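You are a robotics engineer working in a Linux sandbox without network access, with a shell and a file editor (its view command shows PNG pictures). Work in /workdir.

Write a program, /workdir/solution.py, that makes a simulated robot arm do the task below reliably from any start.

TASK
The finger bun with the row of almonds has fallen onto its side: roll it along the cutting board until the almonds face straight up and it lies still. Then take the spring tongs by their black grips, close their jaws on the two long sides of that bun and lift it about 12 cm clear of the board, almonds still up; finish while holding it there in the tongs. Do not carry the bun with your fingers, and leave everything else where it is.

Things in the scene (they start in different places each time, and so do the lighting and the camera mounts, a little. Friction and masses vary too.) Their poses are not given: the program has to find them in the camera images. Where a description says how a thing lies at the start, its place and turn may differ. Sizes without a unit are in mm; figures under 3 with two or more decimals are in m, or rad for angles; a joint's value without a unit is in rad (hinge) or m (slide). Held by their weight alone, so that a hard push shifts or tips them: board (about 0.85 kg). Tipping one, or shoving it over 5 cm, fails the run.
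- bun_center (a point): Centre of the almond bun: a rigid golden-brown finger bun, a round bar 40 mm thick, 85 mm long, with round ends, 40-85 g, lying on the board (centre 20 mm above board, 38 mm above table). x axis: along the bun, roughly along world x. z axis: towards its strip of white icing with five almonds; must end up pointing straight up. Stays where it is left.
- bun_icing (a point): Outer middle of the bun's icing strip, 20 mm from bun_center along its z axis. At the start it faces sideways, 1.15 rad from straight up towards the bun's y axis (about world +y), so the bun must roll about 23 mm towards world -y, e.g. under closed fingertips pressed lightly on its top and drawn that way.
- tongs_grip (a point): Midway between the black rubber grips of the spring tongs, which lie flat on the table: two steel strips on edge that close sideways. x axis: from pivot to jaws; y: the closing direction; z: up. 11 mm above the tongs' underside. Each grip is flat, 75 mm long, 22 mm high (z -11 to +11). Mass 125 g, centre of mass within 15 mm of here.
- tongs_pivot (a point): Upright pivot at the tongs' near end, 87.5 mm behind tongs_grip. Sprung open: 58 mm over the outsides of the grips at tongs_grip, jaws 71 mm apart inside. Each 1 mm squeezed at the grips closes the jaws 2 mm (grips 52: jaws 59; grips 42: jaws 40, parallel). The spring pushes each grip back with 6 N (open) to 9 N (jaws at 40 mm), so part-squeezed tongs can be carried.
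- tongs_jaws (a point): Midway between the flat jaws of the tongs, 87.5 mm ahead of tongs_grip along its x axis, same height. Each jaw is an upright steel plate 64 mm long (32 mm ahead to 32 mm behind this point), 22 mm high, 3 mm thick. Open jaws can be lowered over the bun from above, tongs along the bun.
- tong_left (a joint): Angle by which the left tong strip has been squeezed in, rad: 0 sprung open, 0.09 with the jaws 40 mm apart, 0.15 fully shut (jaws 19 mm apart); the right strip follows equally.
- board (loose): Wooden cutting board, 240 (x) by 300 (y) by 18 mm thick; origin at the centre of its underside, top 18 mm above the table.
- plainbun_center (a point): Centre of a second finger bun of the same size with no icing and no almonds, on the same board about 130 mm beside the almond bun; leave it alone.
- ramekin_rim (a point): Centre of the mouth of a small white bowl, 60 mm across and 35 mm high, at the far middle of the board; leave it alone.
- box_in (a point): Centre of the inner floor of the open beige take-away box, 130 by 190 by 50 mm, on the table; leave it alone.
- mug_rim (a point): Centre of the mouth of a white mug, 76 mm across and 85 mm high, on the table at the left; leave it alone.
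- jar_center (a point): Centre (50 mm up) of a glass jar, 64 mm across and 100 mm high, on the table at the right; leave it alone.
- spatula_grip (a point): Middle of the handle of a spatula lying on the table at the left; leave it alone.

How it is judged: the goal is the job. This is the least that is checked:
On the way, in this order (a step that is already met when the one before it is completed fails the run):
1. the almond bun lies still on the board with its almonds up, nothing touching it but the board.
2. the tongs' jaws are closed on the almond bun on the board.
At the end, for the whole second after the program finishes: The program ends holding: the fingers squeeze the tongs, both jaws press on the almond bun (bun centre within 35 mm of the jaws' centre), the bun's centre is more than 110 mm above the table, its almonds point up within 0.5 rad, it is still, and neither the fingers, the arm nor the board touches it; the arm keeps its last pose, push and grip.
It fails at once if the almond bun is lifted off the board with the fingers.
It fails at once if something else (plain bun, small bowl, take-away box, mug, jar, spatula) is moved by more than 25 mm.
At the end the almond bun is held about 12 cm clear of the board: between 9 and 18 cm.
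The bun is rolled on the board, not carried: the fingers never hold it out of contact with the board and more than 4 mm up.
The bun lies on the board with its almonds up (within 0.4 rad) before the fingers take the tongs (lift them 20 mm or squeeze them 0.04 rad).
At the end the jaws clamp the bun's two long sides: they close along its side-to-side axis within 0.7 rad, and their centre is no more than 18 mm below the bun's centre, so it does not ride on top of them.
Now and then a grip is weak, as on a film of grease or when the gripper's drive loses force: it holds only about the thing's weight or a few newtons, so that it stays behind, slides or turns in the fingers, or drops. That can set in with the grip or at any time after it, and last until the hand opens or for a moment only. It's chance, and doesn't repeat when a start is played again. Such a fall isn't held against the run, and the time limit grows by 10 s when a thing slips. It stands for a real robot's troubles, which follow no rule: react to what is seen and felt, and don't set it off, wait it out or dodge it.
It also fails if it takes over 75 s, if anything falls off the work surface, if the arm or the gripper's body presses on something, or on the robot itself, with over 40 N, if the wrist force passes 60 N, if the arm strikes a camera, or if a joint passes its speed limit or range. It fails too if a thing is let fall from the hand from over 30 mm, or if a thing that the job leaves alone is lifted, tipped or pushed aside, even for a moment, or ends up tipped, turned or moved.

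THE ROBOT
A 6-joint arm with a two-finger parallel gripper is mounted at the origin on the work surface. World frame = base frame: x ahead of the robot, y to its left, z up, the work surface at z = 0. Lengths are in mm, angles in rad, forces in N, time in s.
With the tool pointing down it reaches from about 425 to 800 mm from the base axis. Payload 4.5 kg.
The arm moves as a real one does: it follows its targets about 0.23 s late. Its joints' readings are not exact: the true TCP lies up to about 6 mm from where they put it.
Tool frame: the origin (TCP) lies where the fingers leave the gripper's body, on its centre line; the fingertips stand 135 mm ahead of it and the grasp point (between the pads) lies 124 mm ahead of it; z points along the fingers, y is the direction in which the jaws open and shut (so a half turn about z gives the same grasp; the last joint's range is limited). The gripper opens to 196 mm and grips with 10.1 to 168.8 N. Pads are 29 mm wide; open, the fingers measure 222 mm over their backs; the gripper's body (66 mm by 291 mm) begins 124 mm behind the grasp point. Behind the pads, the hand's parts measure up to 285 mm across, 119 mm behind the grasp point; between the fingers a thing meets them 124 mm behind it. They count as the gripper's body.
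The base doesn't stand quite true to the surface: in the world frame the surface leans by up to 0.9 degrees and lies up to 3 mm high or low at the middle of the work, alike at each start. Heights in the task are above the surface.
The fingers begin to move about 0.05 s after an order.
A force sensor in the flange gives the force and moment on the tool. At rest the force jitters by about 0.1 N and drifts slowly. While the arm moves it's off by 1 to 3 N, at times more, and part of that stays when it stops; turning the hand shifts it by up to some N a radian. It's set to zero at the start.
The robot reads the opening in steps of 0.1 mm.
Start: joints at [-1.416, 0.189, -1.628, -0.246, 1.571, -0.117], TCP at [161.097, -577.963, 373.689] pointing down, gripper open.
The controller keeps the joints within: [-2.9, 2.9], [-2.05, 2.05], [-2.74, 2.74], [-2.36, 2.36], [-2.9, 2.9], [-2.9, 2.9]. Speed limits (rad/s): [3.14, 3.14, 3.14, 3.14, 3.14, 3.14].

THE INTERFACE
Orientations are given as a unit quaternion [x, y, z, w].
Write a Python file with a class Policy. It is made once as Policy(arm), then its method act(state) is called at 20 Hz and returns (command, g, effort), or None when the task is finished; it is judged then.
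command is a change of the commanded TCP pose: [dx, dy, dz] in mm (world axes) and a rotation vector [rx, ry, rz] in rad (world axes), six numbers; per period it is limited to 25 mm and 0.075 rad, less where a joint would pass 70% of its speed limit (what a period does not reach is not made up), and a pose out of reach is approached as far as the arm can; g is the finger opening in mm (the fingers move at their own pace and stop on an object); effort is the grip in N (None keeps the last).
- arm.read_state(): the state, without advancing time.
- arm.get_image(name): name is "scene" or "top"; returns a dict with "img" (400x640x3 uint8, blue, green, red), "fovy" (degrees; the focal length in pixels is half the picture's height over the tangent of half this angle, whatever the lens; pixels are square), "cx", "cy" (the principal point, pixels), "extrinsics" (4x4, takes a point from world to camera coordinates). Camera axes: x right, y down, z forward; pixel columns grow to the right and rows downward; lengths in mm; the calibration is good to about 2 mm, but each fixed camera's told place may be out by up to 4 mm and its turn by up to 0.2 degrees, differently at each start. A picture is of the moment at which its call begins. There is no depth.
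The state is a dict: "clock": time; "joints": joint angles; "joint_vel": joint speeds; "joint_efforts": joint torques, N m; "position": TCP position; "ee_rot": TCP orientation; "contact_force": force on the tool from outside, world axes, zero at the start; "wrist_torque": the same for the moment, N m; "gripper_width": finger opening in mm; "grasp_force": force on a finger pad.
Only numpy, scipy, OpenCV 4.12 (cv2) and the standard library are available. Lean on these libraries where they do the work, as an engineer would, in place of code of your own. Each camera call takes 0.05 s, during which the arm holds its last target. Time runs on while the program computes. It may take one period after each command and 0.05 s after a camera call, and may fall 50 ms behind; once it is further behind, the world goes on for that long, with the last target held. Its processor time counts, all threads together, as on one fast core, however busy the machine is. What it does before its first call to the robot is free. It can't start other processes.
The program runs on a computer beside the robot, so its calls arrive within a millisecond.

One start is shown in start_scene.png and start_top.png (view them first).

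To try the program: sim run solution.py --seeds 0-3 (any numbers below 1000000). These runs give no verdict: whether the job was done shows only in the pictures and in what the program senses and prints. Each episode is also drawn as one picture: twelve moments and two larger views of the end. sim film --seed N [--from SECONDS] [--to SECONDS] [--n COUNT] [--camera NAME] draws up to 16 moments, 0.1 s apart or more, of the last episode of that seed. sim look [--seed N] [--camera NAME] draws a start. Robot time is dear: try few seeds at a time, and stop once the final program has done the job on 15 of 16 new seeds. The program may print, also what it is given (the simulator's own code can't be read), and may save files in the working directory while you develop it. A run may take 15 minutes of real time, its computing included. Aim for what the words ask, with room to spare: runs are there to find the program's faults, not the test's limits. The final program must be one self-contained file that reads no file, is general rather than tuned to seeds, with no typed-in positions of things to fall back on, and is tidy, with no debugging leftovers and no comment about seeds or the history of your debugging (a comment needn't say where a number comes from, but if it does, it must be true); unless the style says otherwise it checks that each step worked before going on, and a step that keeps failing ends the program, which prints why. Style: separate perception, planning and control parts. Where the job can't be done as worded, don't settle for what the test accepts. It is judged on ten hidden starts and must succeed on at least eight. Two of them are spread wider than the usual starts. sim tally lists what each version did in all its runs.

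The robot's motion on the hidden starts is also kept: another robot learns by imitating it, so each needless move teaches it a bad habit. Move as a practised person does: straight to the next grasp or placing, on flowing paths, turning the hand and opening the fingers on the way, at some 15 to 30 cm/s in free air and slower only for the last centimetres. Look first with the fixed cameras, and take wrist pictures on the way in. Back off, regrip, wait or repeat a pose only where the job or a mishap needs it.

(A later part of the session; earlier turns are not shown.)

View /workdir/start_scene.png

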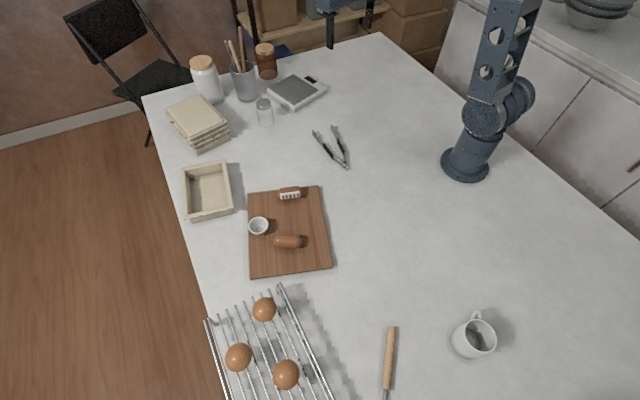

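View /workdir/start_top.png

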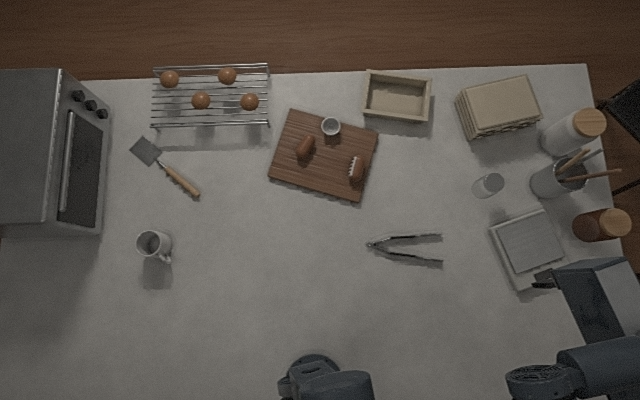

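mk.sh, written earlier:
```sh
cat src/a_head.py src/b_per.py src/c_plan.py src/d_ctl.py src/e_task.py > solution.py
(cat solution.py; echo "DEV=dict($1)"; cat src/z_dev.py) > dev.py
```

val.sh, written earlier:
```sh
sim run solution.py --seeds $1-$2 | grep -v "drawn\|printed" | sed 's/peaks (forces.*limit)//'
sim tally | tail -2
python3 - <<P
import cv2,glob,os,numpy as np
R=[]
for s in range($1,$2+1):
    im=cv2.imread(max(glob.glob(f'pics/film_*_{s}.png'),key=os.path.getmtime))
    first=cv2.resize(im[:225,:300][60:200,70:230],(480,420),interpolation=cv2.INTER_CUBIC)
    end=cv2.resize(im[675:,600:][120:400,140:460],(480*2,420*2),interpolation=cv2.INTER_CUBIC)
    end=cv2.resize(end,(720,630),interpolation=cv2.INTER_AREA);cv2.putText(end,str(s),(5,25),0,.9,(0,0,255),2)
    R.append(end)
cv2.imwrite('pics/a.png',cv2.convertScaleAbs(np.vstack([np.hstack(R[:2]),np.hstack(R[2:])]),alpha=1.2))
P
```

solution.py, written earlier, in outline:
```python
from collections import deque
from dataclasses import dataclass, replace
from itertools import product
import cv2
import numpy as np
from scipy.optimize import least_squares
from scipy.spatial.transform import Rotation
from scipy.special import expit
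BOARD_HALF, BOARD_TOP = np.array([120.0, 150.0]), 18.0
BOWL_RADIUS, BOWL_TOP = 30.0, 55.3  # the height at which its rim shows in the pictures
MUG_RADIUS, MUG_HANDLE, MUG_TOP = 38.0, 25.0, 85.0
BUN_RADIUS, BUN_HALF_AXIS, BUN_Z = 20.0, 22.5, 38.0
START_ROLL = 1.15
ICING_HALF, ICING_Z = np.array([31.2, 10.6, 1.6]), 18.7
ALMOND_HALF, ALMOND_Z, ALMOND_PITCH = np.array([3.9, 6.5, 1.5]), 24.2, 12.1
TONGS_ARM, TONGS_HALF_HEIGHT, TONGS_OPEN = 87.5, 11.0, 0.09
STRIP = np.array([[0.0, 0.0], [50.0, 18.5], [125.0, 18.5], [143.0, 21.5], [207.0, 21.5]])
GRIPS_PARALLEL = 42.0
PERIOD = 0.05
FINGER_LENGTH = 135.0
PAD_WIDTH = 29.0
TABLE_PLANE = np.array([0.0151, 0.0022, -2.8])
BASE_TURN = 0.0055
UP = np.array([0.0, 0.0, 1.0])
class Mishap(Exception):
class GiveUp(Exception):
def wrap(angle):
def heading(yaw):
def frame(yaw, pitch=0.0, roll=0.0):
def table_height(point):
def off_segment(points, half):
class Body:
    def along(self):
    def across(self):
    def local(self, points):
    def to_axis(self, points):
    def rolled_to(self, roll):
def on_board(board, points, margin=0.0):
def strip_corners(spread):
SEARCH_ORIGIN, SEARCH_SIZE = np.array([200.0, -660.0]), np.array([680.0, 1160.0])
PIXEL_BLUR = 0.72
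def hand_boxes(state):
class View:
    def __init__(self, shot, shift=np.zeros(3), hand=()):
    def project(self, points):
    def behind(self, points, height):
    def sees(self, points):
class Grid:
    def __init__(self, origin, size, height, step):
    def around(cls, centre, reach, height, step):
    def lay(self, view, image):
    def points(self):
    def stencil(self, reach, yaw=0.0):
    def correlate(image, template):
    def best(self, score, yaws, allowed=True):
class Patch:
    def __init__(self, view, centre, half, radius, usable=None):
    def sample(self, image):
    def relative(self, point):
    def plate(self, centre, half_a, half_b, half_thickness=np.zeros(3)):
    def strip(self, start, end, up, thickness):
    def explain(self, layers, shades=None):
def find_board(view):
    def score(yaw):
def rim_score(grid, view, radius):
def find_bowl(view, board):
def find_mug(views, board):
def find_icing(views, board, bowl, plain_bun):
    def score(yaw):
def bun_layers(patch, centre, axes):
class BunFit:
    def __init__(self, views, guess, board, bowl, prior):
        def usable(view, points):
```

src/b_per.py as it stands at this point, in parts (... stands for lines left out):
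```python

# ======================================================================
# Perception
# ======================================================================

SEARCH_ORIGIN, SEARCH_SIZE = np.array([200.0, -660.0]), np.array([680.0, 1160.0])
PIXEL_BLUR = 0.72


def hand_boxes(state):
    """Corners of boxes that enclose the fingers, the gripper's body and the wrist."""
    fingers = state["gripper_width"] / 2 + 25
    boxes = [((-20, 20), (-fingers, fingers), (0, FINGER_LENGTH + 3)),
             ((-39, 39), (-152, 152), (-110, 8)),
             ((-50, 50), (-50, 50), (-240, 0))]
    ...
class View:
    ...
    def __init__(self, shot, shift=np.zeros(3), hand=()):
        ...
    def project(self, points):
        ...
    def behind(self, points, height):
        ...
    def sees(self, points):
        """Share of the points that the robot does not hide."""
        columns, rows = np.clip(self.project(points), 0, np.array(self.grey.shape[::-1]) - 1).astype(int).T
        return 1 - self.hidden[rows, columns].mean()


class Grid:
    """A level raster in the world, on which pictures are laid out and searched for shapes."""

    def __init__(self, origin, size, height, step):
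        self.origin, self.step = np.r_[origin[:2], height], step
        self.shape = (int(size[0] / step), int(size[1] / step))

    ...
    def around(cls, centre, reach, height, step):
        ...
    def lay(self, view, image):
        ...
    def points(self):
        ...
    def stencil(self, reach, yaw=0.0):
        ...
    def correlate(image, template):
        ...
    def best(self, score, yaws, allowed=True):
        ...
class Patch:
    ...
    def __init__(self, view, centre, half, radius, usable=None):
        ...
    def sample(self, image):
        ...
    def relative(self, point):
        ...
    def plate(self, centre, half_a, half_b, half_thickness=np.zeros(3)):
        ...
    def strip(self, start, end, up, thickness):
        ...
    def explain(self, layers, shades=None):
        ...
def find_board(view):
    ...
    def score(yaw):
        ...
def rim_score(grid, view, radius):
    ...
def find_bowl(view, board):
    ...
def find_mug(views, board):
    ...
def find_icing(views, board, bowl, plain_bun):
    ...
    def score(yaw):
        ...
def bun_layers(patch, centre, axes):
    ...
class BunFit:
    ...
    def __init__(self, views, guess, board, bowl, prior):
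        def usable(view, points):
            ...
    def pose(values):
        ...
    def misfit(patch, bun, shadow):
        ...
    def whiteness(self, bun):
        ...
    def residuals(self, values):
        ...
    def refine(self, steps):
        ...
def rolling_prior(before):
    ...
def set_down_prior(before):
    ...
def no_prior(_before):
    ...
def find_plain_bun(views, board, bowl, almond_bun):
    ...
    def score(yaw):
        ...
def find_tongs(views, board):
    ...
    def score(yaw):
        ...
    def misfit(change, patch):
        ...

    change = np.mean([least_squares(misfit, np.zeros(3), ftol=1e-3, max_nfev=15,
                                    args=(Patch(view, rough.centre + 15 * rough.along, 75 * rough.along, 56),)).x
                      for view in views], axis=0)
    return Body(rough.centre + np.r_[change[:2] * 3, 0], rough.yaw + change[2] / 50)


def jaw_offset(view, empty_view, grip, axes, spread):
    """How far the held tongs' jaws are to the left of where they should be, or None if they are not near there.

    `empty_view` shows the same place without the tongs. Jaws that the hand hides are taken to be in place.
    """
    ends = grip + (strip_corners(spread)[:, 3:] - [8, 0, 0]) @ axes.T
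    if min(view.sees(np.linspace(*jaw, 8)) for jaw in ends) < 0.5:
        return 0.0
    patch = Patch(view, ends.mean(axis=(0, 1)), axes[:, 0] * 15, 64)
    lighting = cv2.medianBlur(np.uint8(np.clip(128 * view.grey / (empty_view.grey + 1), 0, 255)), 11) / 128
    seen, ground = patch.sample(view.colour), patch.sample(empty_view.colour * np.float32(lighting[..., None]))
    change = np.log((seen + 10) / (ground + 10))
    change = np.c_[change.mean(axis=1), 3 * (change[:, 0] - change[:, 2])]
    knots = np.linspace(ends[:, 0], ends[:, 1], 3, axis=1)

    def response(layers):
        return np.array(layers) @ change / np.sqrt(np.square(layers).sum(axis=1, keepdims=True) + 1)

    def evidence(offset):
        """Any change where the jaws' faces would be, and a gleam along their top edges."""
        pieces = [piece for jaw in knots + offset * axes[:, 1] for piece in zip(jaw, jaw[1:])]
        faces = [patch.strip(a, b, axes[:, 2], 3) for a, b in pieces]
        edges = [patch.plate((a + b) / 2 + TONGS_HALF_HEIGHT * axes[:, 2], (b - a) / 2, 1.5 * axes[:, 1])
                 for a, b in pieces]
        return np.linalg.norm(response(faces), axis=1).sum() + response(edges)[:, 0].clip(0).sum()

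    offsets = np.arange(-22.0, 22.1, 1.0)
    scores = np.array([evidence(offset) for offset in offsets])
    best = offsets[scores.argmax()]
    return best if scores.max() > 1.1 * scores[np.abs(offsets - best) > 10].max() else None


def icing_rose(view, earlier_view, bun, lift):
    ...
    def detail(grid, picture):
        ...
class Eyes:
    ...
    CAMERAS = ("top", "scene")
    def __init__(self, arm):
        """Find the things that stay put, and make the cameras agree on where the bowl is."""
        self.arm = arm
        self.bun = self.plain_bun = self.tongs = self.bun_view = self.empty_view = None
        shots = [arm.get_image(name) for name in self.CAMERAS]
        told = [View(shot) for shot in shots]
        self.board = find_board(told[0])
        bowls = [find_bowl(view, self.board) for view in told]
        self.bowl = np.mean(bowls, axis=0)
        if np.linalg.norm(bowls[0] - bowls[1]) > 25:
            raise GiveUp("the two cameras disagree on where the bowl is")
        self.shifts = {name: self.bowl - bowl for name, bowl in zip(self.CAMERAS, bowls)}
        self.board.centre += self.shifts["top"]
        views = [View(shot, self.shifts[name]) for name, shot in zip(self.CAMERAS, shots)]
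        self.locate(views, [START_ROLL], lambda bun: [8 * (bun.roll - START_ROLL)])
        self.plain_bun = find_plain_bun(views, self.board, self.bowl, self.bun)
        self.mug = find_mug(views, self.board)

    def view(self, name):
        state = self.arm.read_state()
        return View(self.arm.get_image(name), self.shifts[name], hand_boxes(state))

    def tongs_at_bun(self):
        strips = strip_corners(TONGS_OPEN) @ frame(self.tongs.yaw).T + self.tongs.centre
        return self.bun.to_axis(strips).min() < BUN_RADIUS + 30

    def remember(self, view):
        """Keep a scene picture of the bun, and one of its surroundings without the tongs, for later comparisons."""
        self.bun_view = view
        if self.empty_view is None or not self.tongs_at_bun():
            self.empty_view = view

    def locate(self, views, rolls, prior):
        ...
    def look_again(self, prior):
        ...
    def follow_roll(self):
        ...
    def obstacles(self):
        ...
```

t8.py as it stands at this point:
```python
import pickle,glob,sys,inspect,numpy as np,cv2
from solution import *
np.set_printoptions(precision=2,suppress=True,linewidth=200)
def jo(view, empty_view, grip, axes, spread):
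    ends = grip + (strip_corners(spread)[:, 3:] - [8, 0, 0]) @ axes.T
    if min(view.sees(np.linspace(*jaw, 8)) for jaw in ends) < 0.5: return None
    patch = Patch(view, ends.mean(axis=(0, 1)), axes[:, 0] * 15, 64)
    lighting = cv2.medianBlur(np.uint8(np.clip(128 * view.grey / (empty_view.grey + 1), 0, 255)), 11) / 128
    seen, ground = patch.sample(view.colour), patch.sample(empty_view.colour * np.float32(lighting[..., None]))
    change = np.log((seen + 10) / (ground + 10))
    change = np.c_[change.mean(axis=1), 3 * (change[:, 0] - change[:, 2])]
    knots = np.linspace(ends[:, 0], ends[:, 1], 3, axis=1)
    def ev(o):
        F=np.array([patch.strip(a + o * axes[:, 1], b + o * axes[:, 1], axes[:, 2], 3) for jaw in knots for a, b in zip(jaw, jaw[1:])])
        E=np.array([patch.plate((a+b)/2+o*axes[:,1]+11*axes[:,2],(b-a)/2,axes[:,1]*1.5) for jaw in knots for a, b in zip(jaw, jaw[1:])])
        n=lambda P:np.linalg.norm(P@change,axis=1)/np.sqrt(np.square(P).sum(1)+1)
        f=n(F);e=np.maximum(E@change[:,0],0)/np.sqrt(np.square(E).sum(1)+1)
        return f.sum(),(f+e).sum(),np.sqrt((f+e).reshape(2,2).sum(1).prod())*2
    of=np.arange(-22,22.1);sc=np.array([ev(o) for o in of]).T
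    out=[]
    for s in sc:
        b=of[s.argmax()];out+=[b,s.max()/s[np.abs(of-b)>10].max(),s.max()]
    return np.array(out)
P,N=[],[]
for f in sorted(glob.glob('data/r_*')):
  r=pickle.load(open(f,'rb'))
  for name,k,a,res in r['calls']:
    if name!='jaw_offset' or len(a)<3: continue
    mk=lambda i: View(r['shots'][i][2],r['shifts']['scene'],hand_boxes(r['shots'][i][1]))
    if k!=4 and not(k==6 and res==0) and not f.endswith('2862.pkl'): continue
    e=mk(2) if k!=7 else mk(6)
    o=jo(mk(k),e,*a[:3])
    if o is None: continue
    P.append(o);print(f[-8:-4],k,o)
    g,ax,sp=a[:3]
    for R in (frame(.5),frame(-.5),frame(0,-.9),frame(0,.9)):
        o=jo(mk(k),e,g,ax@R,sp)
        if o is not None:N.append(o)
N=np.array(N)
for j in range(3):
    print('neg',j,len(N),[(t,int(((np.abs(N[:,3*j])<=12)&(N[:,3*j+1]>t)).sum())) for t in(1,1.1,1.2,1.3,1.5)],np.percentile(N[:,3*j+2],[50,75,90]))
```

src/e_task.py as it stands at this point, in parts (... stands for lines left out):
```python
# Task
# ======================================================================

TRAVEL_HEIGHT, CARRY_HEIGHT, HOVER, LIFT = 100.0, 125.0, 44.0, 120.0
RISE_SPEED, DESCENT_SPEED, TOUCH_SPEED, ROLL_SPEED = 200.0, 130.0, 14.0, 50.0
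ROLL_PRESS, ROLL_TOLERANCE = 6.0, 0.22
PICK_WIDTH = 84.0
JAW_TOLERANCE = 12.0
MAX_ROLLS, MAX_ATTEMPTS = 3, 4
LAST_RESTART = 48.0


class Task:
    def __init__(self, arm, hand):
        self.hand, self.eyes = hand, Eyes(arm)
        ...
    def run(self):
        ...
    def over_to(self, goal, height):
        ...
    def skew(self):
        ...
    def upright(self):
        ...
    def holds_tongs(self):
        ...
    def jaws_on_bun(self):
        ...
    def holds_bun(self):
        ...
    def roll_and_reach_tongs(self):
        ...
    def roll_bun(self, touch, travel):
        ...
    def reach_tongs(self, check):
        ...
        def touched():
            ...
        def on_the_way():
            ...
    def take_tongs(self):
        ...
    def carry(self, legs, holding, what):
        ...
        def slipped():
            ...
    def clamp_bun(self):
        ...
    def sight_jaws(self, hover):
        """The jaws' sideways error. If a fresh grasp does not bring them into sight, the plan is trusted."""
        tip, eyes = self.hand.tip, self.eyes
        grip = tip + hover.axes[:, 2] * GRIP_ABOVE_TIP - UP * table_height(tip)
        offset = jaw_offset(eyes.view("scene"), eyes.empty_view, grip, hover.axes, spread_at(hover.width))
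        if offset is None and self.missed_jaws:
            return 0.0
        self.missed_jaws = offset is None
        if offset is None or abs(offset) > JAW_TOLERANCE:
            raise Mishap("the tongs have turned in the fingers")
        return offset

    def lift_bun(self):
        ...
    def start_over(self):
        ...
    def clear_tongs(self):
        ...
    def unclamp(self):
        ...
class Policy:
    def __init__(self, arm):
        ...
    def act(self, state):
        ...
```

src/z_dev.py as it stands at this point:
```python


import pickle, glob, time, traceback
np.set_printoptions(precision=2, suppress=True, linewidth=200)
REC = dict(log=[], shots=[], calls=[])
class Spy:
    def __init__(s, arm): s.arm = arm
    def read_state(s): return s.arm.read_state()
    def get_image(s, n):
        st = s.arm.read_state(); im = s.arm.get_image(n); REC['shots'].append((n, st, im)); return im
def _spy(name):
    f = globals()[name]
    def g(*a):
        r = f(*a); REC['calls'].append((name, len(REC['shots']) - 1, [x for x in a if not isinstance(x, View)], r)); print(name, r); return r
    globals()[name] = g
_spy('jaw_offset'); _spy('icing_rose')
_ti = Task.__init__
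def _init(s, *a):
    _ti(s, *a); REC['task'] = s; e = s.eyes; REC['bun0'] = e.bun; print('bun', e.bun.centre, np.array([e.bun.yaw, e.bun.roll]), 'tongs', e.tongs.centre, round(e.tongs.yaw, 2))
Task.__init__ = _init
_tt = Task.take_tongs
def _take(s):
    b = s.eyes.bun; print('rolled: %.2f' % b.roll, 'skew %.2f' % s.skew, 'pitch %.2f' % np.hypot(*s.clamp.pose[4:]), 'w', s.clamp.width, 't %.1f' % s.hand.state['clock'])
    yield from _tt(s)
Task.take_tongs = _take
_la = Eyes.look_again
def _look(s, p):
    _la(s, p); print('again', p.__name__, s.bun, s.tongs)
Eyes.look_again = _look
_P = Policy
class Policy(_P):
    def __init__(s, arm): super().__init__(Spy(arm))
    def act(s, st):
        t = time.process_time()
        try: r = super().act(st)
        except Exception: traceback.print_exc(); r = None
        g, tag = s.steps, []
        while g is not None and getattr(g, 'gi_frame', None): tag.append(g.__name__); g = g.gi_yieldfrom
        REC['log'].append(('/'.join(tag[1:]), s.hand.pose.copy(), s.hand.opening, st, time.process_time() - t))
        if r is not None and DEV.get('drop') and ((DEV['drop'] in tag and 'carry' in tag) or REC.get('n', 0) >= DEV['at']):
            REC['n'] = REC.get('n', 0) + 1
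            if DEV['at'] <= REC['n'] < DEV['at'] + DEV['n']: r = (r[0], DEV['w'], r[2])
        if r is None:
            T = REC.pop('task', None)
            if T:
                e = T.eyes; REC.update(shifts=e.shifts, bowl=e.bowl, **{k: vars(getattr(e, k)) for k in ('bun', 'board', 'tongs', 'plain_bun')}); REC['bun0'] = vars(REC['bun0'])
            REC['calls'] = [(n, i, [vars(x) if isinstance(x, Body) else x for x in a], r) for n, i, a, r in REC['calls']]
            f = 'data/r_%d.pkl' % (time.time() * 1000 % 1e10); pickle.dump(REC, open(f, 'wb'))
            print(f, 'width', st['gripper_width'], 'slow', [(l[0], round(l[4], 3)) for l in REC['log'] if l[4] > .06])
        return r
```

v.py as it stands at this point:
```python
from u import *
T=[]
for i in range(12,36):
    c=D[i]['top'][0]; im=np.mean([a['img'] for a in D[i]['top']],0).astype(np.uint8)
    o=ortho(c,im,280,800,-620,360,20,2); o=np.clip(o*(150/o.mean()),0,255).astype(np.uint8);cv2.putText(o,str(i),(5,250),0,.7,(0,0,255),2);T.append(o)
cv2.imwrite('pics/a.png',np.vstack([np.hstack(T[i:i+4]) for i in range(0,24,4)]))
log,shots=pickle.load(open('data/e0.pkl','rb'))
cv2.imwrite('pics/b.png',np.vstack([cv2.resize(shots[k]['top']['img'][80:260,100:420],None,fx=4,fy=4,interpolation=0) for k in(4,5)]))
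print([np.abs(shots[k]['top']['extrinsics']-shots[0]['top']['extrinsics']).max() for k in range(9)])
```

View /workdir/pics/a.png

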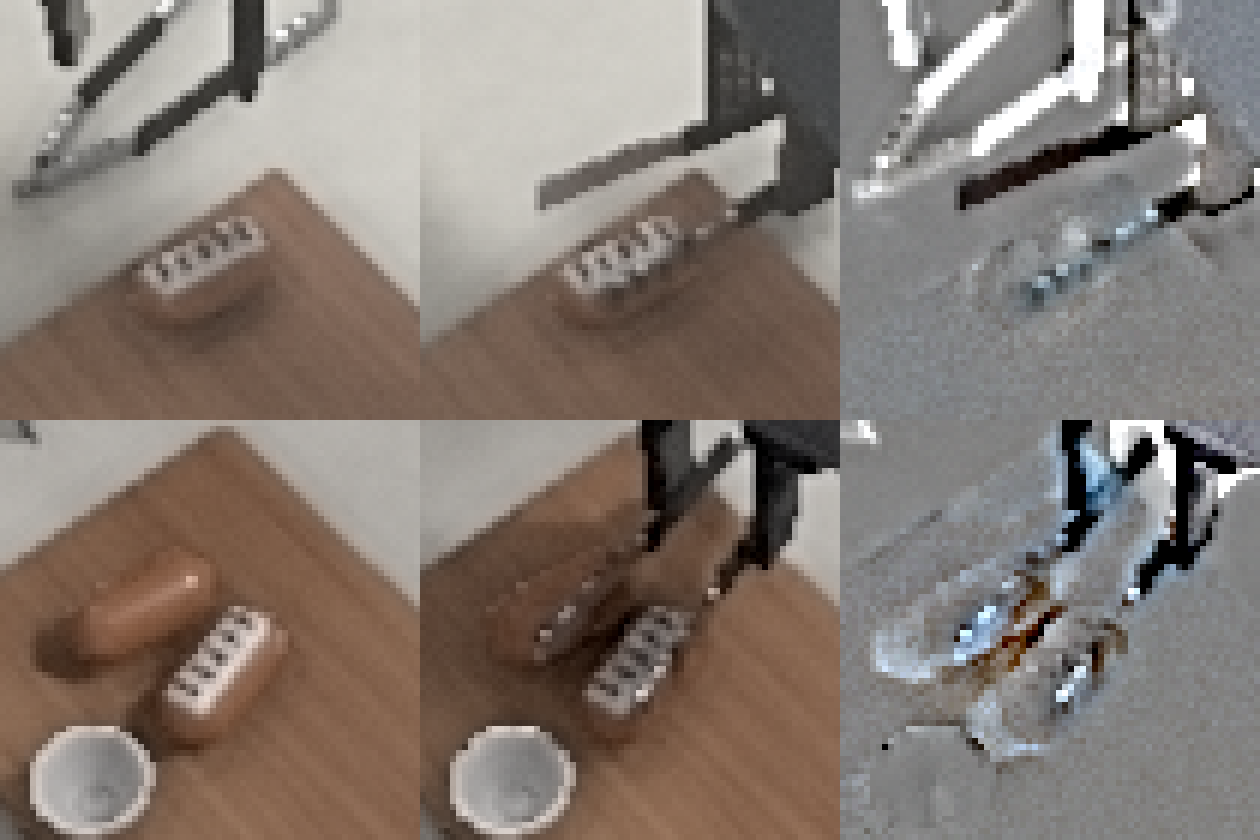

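```bash
cd /workdir && python3 - <<'E'
p='src/b_per.py'; s=open(p).read()
s=s.replace('''        return 1 - self.hidden[rows, columns].mean()
''','''        return 1 - self.hidden[rows, columns].mean()

    def background(self, lines, around):
        """The picture with the hand and the thick lines painted over, in the part round a point."""
        mask = cv2.polylines(self.hidden.copy(), list(self.project(lines).astype(np.int32)), False, 1, 9)
        column, row = self.project(around).astype(int)
        part, colour = np.s_[max(row - 60, 0):row + 60, max(column - 60, 0):column + 60], self.colour.copy()
        colour[part] = cv2.inpaint(np.uint8(colour[part]), mask[part], 2, cv2.INPAINT_TELEA)
        return colour
''')
s=s.replace("def jaw_offset(view, empty_view, grip","def jaw_offset(view, background, grip")
s=s.replace("`empty_view` shows the same","`background` shows the same")
s=s.replace('''    lighting = cv2.medianBlur(np.uint8(np.clip(128 * view.grey / (empty_view.grey + 1), 0, 255)), 11) / 128
    seen, ground = patch.sample(view.colour), patch.sample(empty_view.colour * np.float32(lighting[..., None]))
''','''    ratio = view.grey / (cv2.cvtColor(background, cv2.COLOR_BGR2GRAY) + 1)
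    lighting = cv2.medianBlur(np.uint8(np.clip(128 * ratio, 0, 255)), 11) / 128
    seen, ground = patch.sample(view.colour), patch.sample(background * np.float32(lighting[..., None]))
''')
s=s.replace('''    best = offsets[scores.argmax()]
    return best if scores.max() > 1.1 * scores[np.abs(offsets - best) > 10].max() else None
''','''    near = scores * (np.abs(offsets) <= JAW_TOLERANCE)
    best = offsets[near.argmax()]
    return best if abs(best) < JAW_TOLERANCE and near.max() > 0.85 * scores.max() else None
''')
s=s.replace("PIXEL_BLUR = 0.72\n","PIXEL_BLUR = 0.72\nJAW_TOLERANCE = 12.0\n")
s=s.replace("self.bun_view = self.empty_view = None","self.bun_view = self.background = None")
s=s.replace('''    def tongs_at_bun(self):
        strips = strip_corners(TONGS_OPEN) @ frame(self.tongs.yaw).T + self.tongs.centre
        return self.bun.to_axis(strips).min() < BUN_RADIUS + 30
''','''    def tongs_strips(self):
        return strip_corners(TONGS_OPEN) @ frame(self.tongs.yaw).T + self.tongs.centre

    def tongs_at_bun(self):
        return self.bun.to_axis(self.tongs_strips()).min() < BUN_RADIUS + 30
''')
s=s.replace('''        if self.empty_view is None or not self.tongs_at_bun():
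            self.empty_view = view
''','''        if self.background is None or not self.tongs_at_bun():
            self.background = view.background(self.tongs_strips(), self.bun.centre)
''')
open(p,'w').write(s)
p='src/e_task.py'; s=open(p).read()
s=s.replace("JAW_TOLERANCE = 12.0\n","").replace("eyes.empty_view","eyes.background")
s=s.replace('''        if offset is None and self.missed_jaws:
            return 0.0
        self.missed_jaws = offset is None
        if offset is None or abs(offset) > JAW_TOLERANCE:
            raise Mishap("the tongs have turned in the fingers")
        return offset
''','''        if offset is None and not self.missed_jaws:
            self.missed_jaws = True
            raise Mishap("the tongs have turned in the fingers")
        return offset or 0.0
''')
open(p,'w').write(s)
p='src/z_dev.py'; s=open(p).read()
s=s.replace("if not isinstance(x, View)]","if not isinstance(x, View) and np.ndim(x) < 3]")
open(p,'w').write(s)
E
sh mk.sh; cat > t8.py <<'E'
import pickle,glob,sys,inspect,time,numpy as np,cv2
from solution import *
j0=jaw_offset
exec(inspect.getsource(jaw_offset).replace("    return best if","    return best,near.max()/scores[np.abs(offsets-best)>10].max()\n    return best if"))
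N=[];T=[]
for f in sorted(glob.glob('data/r_*')):
  r=pickle.load(open(f,'rb'))
  for name,k,a,res in r['calls'][:1]:
    if name!='jaw_offset' or k>6: continue
    class A:
      def get_image(s,n):s.k+=1;return r['shots'][s.k-1][2]
    ar=A();ar.k=0;e=Eyes(ar)
    mk=lambda i: View(r['shots'][i][2],r['shifts']['scene'],hand_boxes(r['shots'][i][1]))
    v=mk(2);t=time.process_time();e.remember(v);t=time.process_time()-t
    print(f[-8:-4],res,j0(mk(k),e.background,*a[:3]),np.round(jaw_offset(mk(k),e.background,*a[:3]),2),'%.3f'%t)
    u,w=v.project(e.bun.centre).astype(int);T.append(cv2.resize(np.uint8(e.background[w-60:w+60,u-60:u+60]),None,fx=2,fy=2))
    g,ax,sp=a[:3]
    N+=[j0(mk(k),e.background,g,ax@R,sp) for R in (frame(.5),frame(-.5),frame(0,-.9),frame(0,.9))]
print(len(N),'none',sum(n is None for n in N),'zero/hidden',sum(n==0 for n in N))
while len(T)%6:T.append(T[0]*0)
cv2.imwrite('pics/a.png',np.vstack([np.hstack(T[i:i+6]) for i in range(0,len(T),6)]))
E
python3 t8.py
```

View /workdir/pics/a.png

```text
0461 0.0 0.0 [0.   3.38] 0.001
8407 0.0 0.0 0.0 0.001
3641 0.0 2.0 [2.   2.39] 0.001
3162 0.0 -3.0 [-3.    1.99] 0.001
1795 0.0 None [12.    3.51] 0.001
1526 0.0 1.0 [1.   4.28] 0.001
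1832 0.0 6.0 [6.   3.99] 0.002
9681 0.0 0.0 [0.   2.99] 0.002
0446 -1.0 -1.0 [-1.    2.23] 0.001
8065 2.0 3.0 [3.   4.07] 0.002
0073 -2.0 -1.0 [-1.    3.25] 0.002
5465 -3.0 -2.0 [-2.    2.86] 0.001
2684 -2.0 -2.0 [-2.    1.72] 0.002
9906 -1.0 -1.0 [-1.    3.73] 0.002
2747 3.0 3.0 [3.  4.7] 0.001
8571 -3.0 -3.0 [-3.    8.65] 0.002
5542 3.0 3.0 [3.   2.36] 0.002
8548 1.0 1.0 [1.   2.52] 0.001
9107 -4.0 -3.0 [-3.    3.68] 0.001
5143 1.0 1.0 [1.   2.47] 0.002
3172 -4.0 -3.0 [-3.   3.5] 0.002
2862 None -3.0 [-3.    1.17] 0.002
8134 -22.0 2.0 [2.   1.83] 0.002
92 none 62 zero/hidden 20
```

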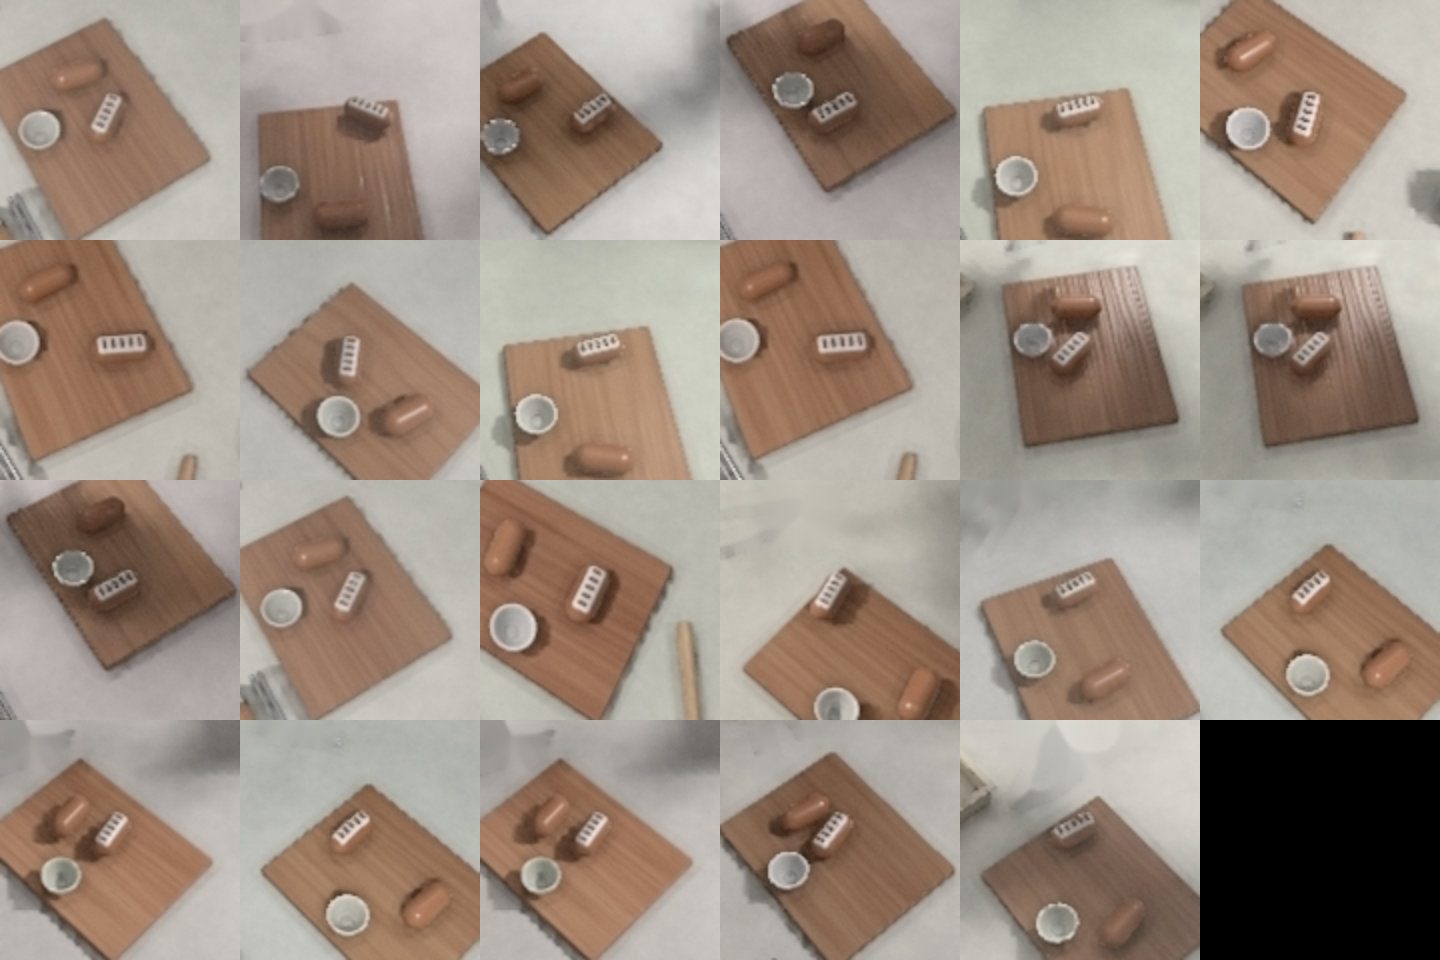

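```bash
cd /workdir && awk 'length>120' solution.py; sed -i 's/\[120:400,140:460\]/[110:390,170:490]/' val.sh; sh val.sh 300 303
```

View /workdir/pics/a.png

```text
seed 300: ran (16.12 s, 0.72 s of it while the program computed)
  : {'wrist_N': 15.19, 'joint_speed': 0.35}
seed 301: ran (16.09 s, 0.74 s of it while the program computed)
  : {'wrist_N': 15.53, 'joint_speed': 0.51}
seed 302: ran (17.22 s, 0.72 s of it while the program computed)
  : {'wrist_N': 10.96, 'joint_speed': 0.22}
seed 303: ran (17.07 s, 0.68 s of it while the program computed)
  : {'wrist_N': 15.11, 'joint_speed': 0.35}
4 run
version 17, dev.py: 1 runs, on seeds 206; peak wrist force 11 N, highest fall 0 mm, largest shift of a thing to be left alone 0 mm
version 18, solution.py as it stands: 4 runs, on seeds 300-303; peak wrist force 16 N, highest fall 0 mm, largest shift of a thing to be left alone 0 mm
```

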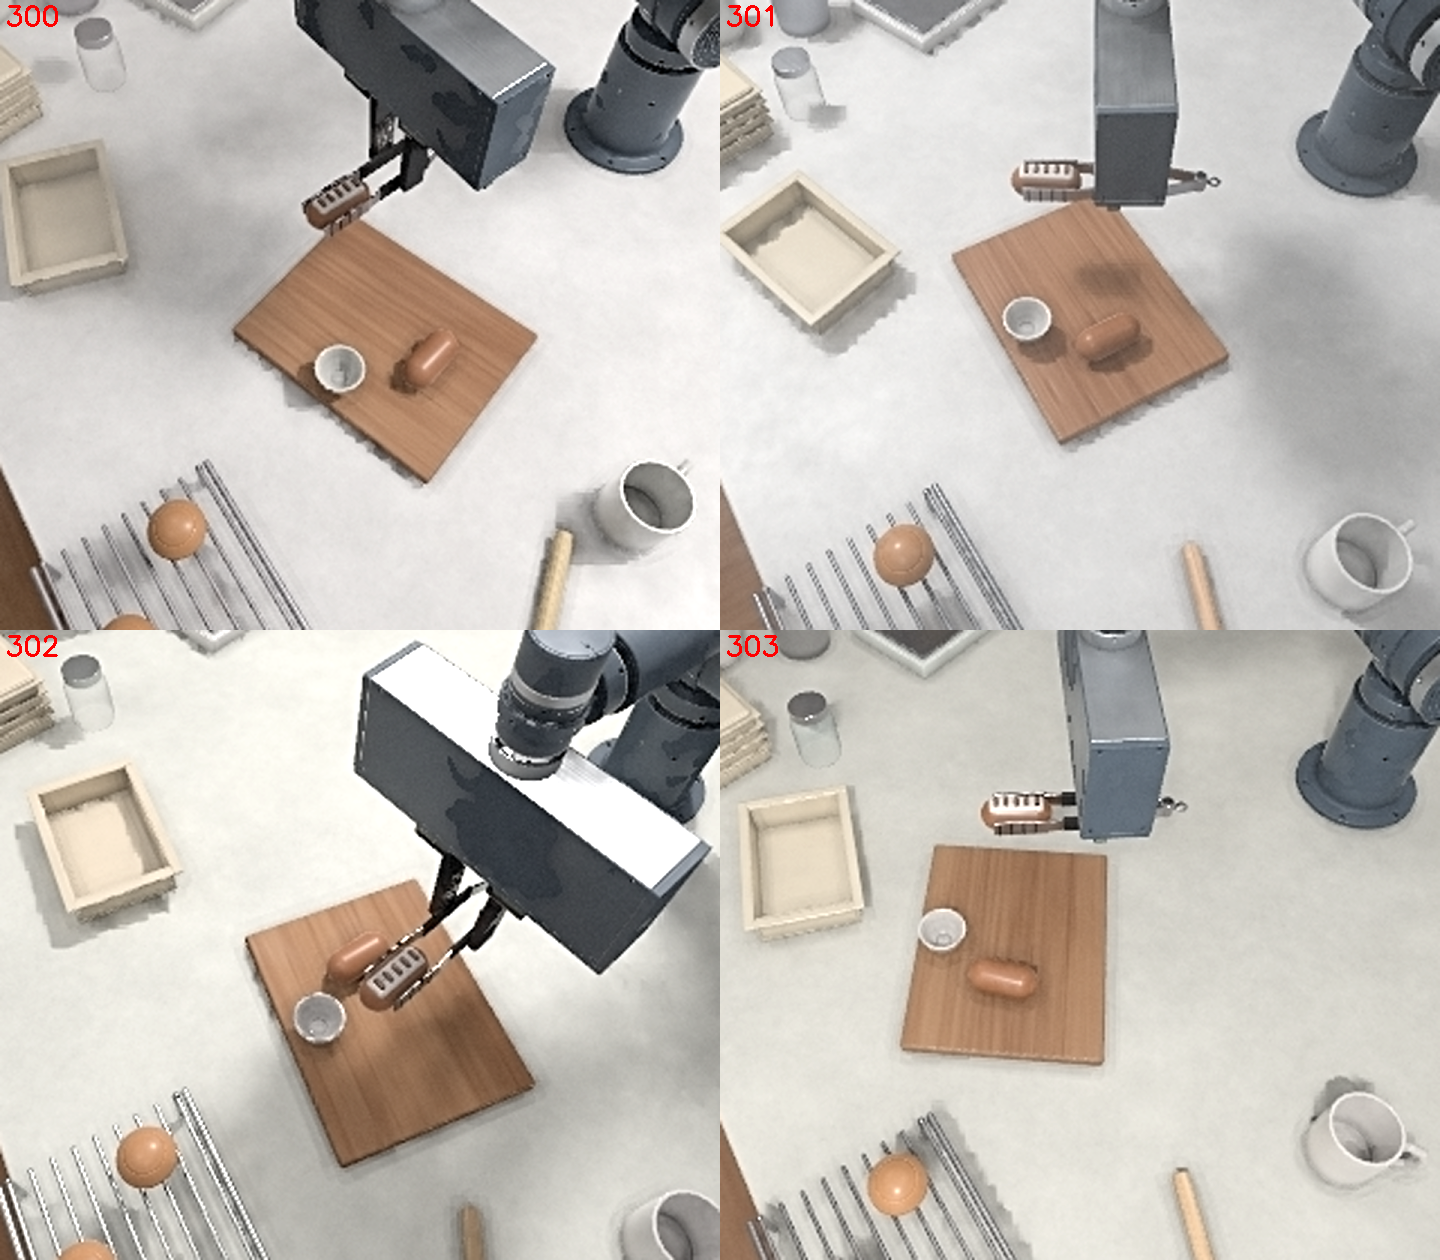

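```bash
cd /workdir && sh val.sh 304 307
```

View /workdir/pics/a.png

```text
seed 304: ran (16.04 s, 0.69 s of it while the program computed)
  : {'wrist_N': 10.53, 'joint_speed': 0.37}
seed 305: ran (17.01 s, 0.66 s of it while the program computed)
  : {'wrist_N': 13.2, 'joint_speed': 0.54}
seed 306: ran (16.63 s, 0.68 s of it while the program computed)
  : {'wrist_N': 13.67, 'joint_speed': 0.31}
seed 307: ran (16.42 s, 0.68 s of it while the program computed)
  : {'wrist_N': 11.66, 'joint_speed': 0.5}
4 run
version 17, dev.py: 1 runs, on seeds 206; peak wrist force 11 N, highest fall 0 mm, largest shift of a thing to be left alone 0 mm
version 18, solution.py as it stands: 8 runs, on seeds 300-307; peak wrist force 16 N, highest fall 0 mm, largest shift of a thing to be left alone 0 mm
```

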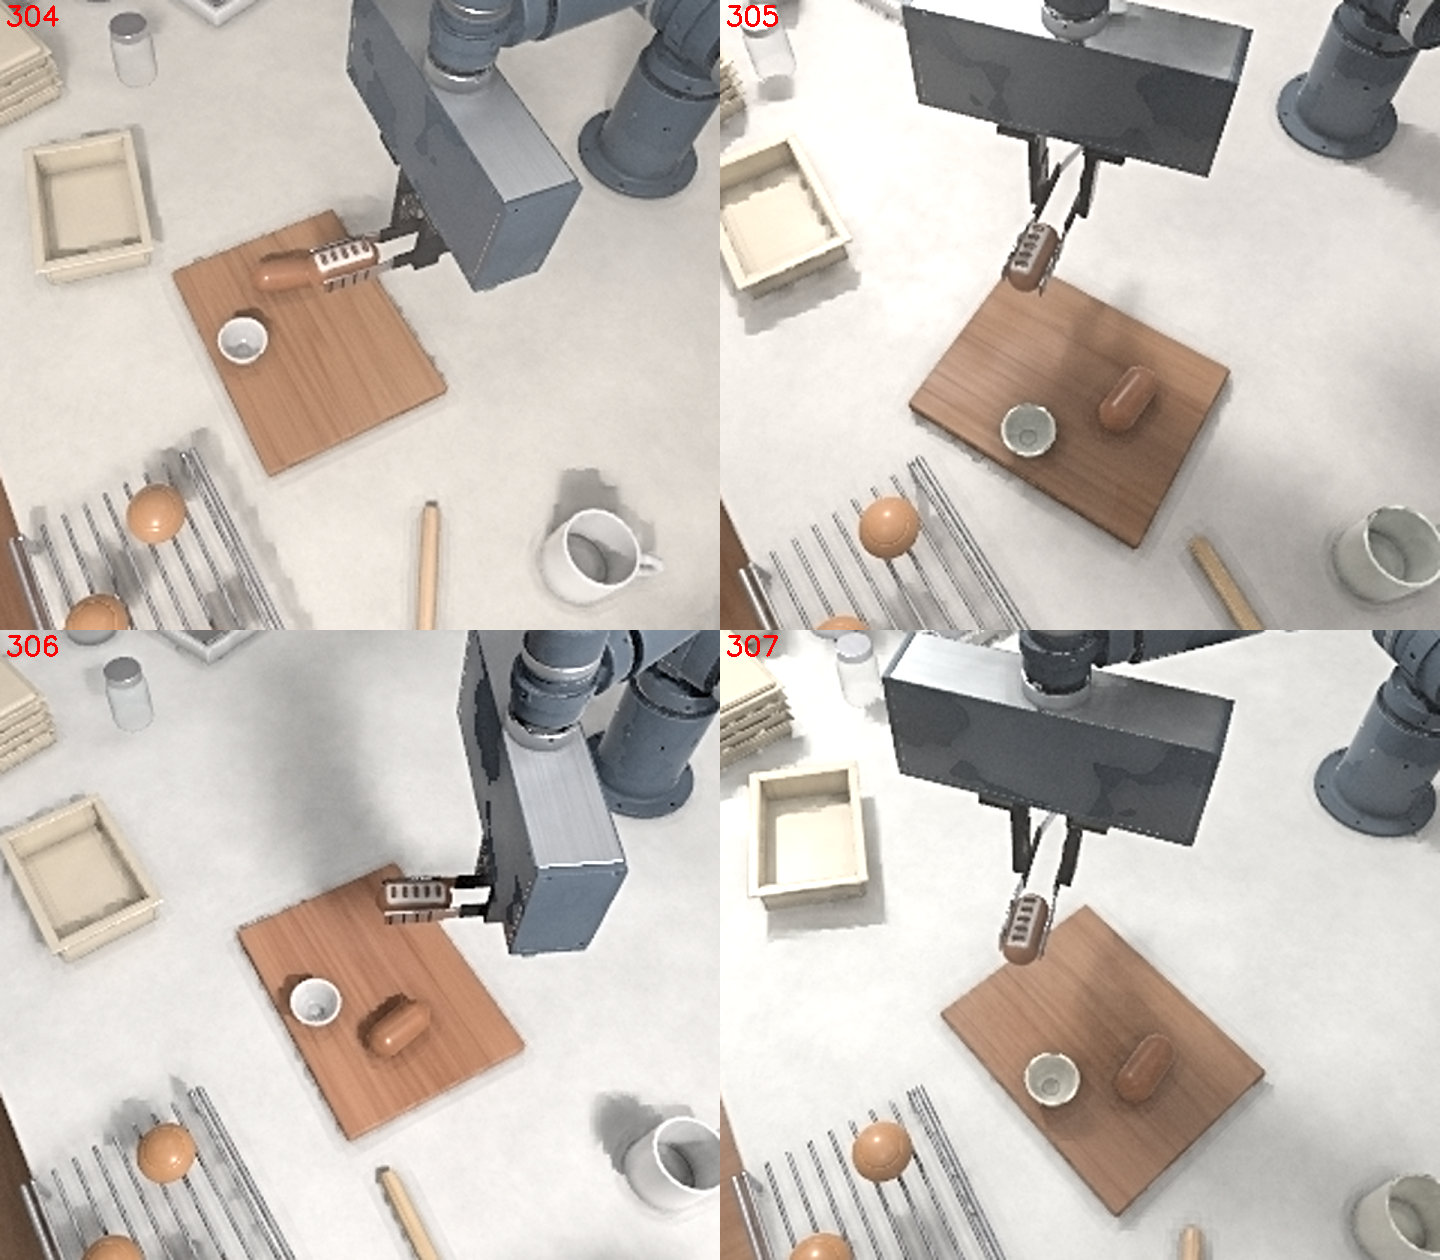

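```bash
cd /workdir && sh val.sh 308 311
```

View /workdir/pics/a.png

```text
seed 308: ran (16.91 s, 0.71 s of it while the program computed)
  : {'wrist_N': 11.88, 'joint_speed': 0.33}
seed 309: ran (17.25 s, 0.7 s of it while the program computed)
  : {'wrist_N': 10.53, 'joint_speed': 0.48}
seed 310: ran (18.62 s, 0.72 s of it while the program computed)
  : {'wrist_N': 11.07, 'joint_speed': 0.31}
seed 311: ran (17.4 s, 0.7 s of it while the program computed)
  : {'wrist_N': 10.51, 'joint_speed': 0.32}
4 run
version 17, dev.py: 1 runs, on seeds 206; peak wrist force 11 N, highest fall 0 mm, largest shift of a thing to be left alone 0 mm
version 18, solution.py as it stands: 12 runs, on seeds 300-311; peak wrist force 16 N, highest fall 0 mm, largest shift of a thing to be left alone 0 mm
```

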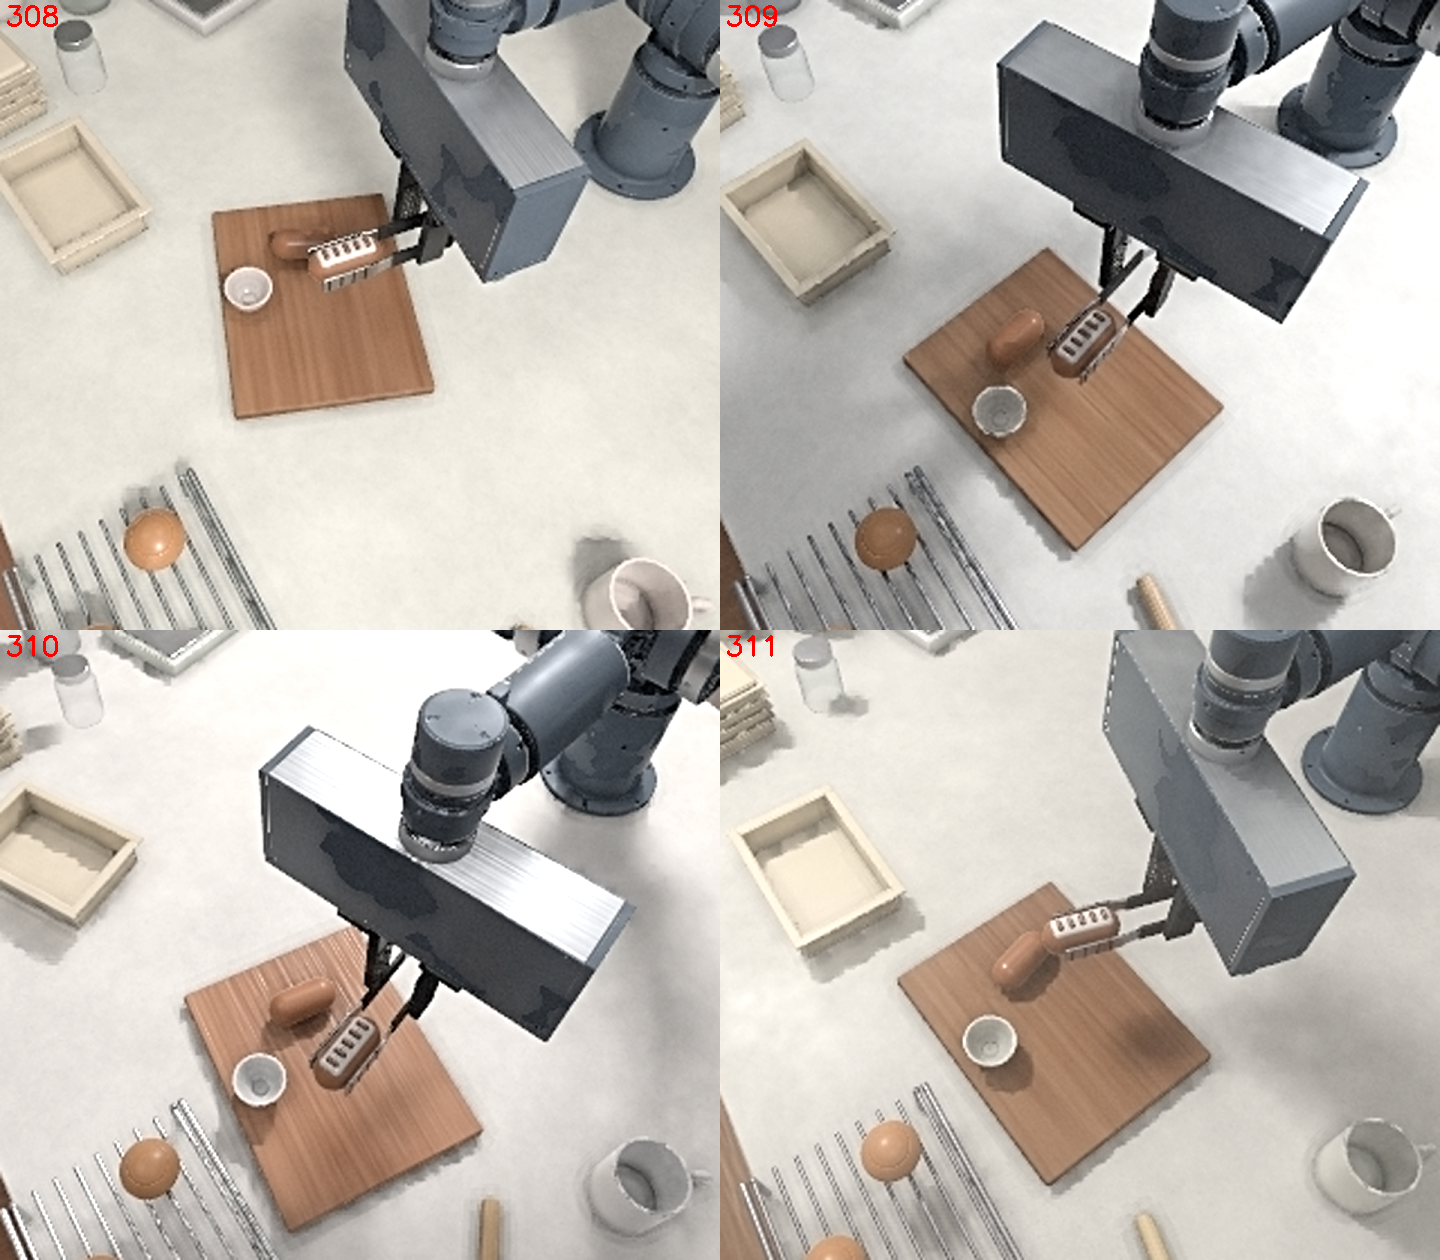

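```bash
cd /workdir && sh val.sh 312 315
```

View /workdir/pics/a.png

```text
seed 312: ran (16.31 s, 0.66 s of it while the program computed)
  : {'wrist_N': 12.36, 'joint_speed': 0.54}
seed 313: ran (16.35 s, 0.7 s of it while the program computed)
  : {'wrist_N': 11.46, 'joint_speed': 0.32}
seed 314: ran (17.67 s, 0.72 s of it while the program computed)
  : {'wrist_N': 8.02, 'joint_speed': 0.33}
seed 315: ran (19.21 s, 0.71 s of it while the program computed)
  : {'wrist_N': 10.73, 'joint_speed': 0.34}
4 run
version 17, dev.py: 1 runs, on seeds 206; peak wrist force 11 N, highest fall 0 mm, largest shift of a thing to be left alone 0 mm
version 18, solution.py as it stands: 16 runs, on seeds 300-315; peak wrist force 16 N, highest fall 0 mm, largest shift of a thing to be left alone 0 mm
```

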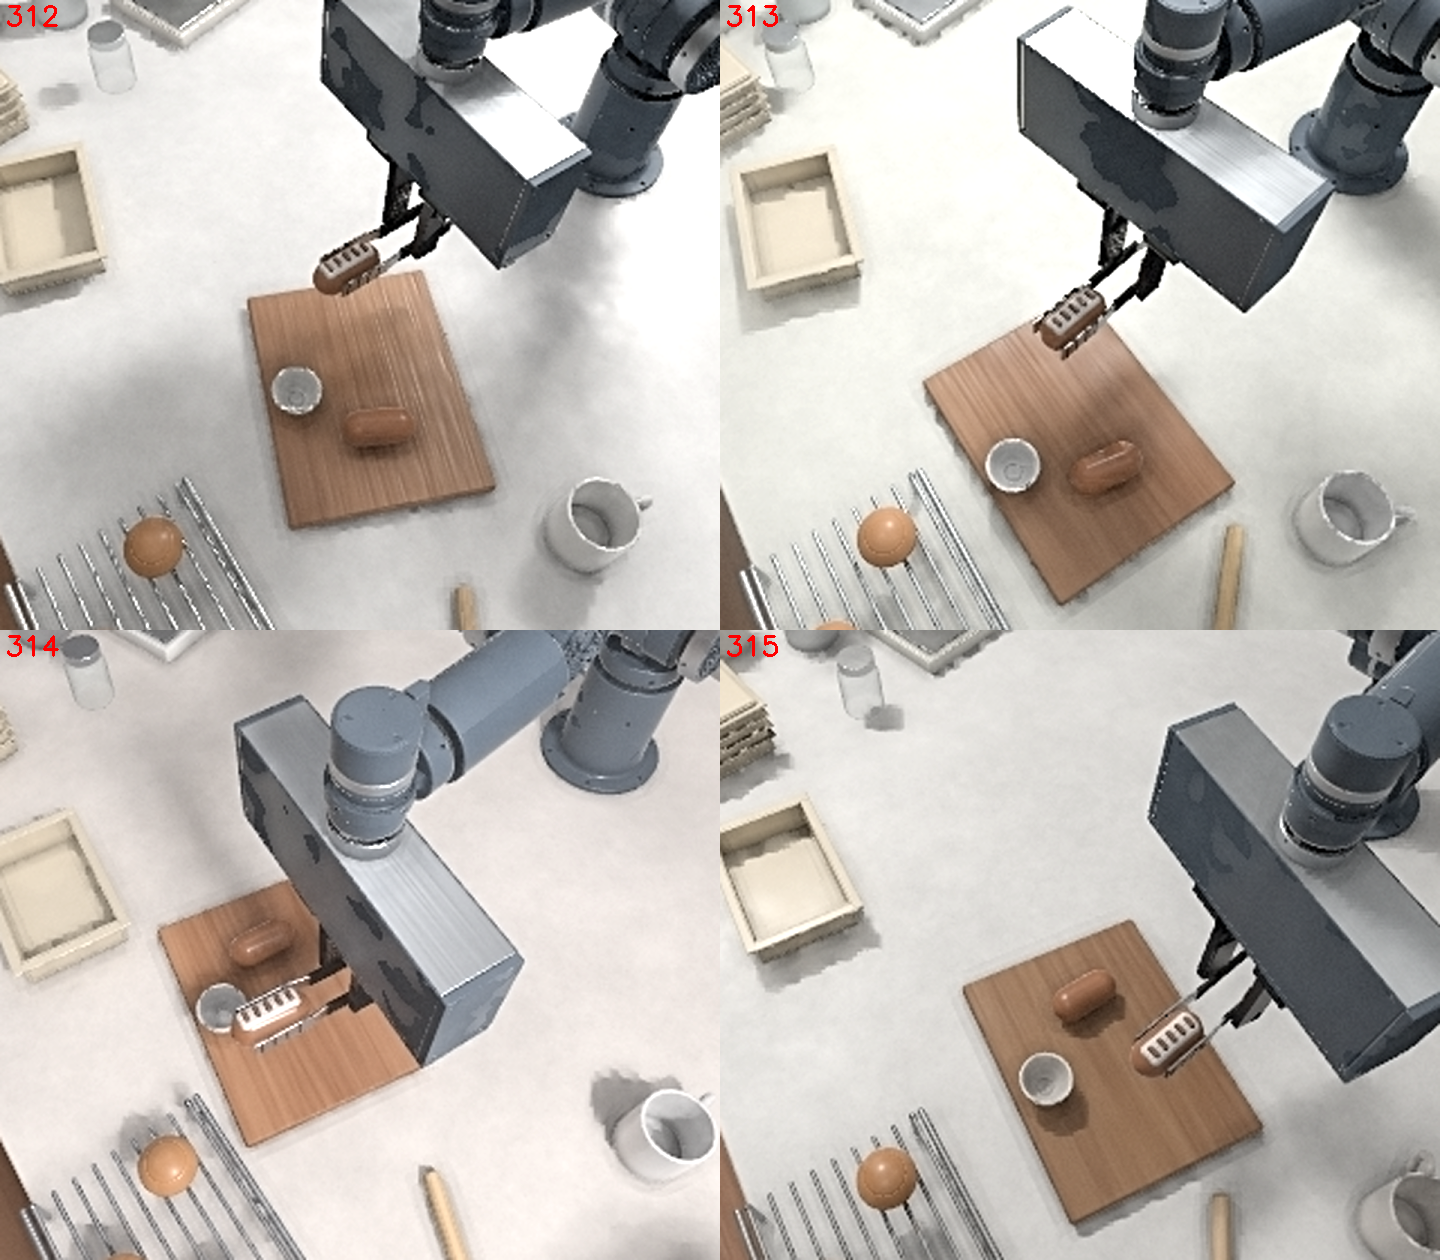

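```bash
cd /workdir && python3 - <<'E'
import pickle,numpy as np
from solution import *
r=pickle.load(open('data/r_9221053172.pkl','rb'));Sh=r['shots']
class A:
    k=0
    def get_image(s,n):
        assert Sh[s.k][0]==n;s.k+=1;return Sh[s.k-1][2]
    def read_state(s):return Sh[s.k][1]
a=A();e=Eyes(a);list(e.follow_roll());a.k=5
for p in(no_prior,no_prior):e.look_again(p);print(round(e.bun.roll,2),e.tongs_at_bun())
c=[c for c in r['calls'] if c[0]=='jaw_offset'][1];print(jaw_offset(e.view('scene'),e.background,*c[2][:3]))
a.k=11;e.look_again(set_down_prior);print(round(e.bun.roll,2))
E
grep -n -i "seed\|open(\|pickle\|debug\|todo\|empty_view" solution.py; grep -n "^import\|^from\|print(" solution.py; wc -l solution.py; sim tally | tail -1
```

```text
-0.18 True
-0.01 False
-4.0
0.46
7:from collections import deque
8:from dataclasses import dataclass, replace
9:from itertools import product
11:import cv2
12:import numpy as np
13:from scipy.optimize import least_squares
14:from scipy.spatial.transform import Rotation
15:from scipy.special import expit
943:                print(f"attempt {attempt}: {mishap}")
991:            print(f"the almonds still lean by {eyes.bun.roll:.2f} rad")
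1139:            print(f"giving up: {reason}")
1141 solution.py
version 18, solution.py as it stands: 16 runs, on seeds 300-315; peak wrist force 16 N, highest fall 0 mm, largest shift of a thing to be left alone 0 mm
```

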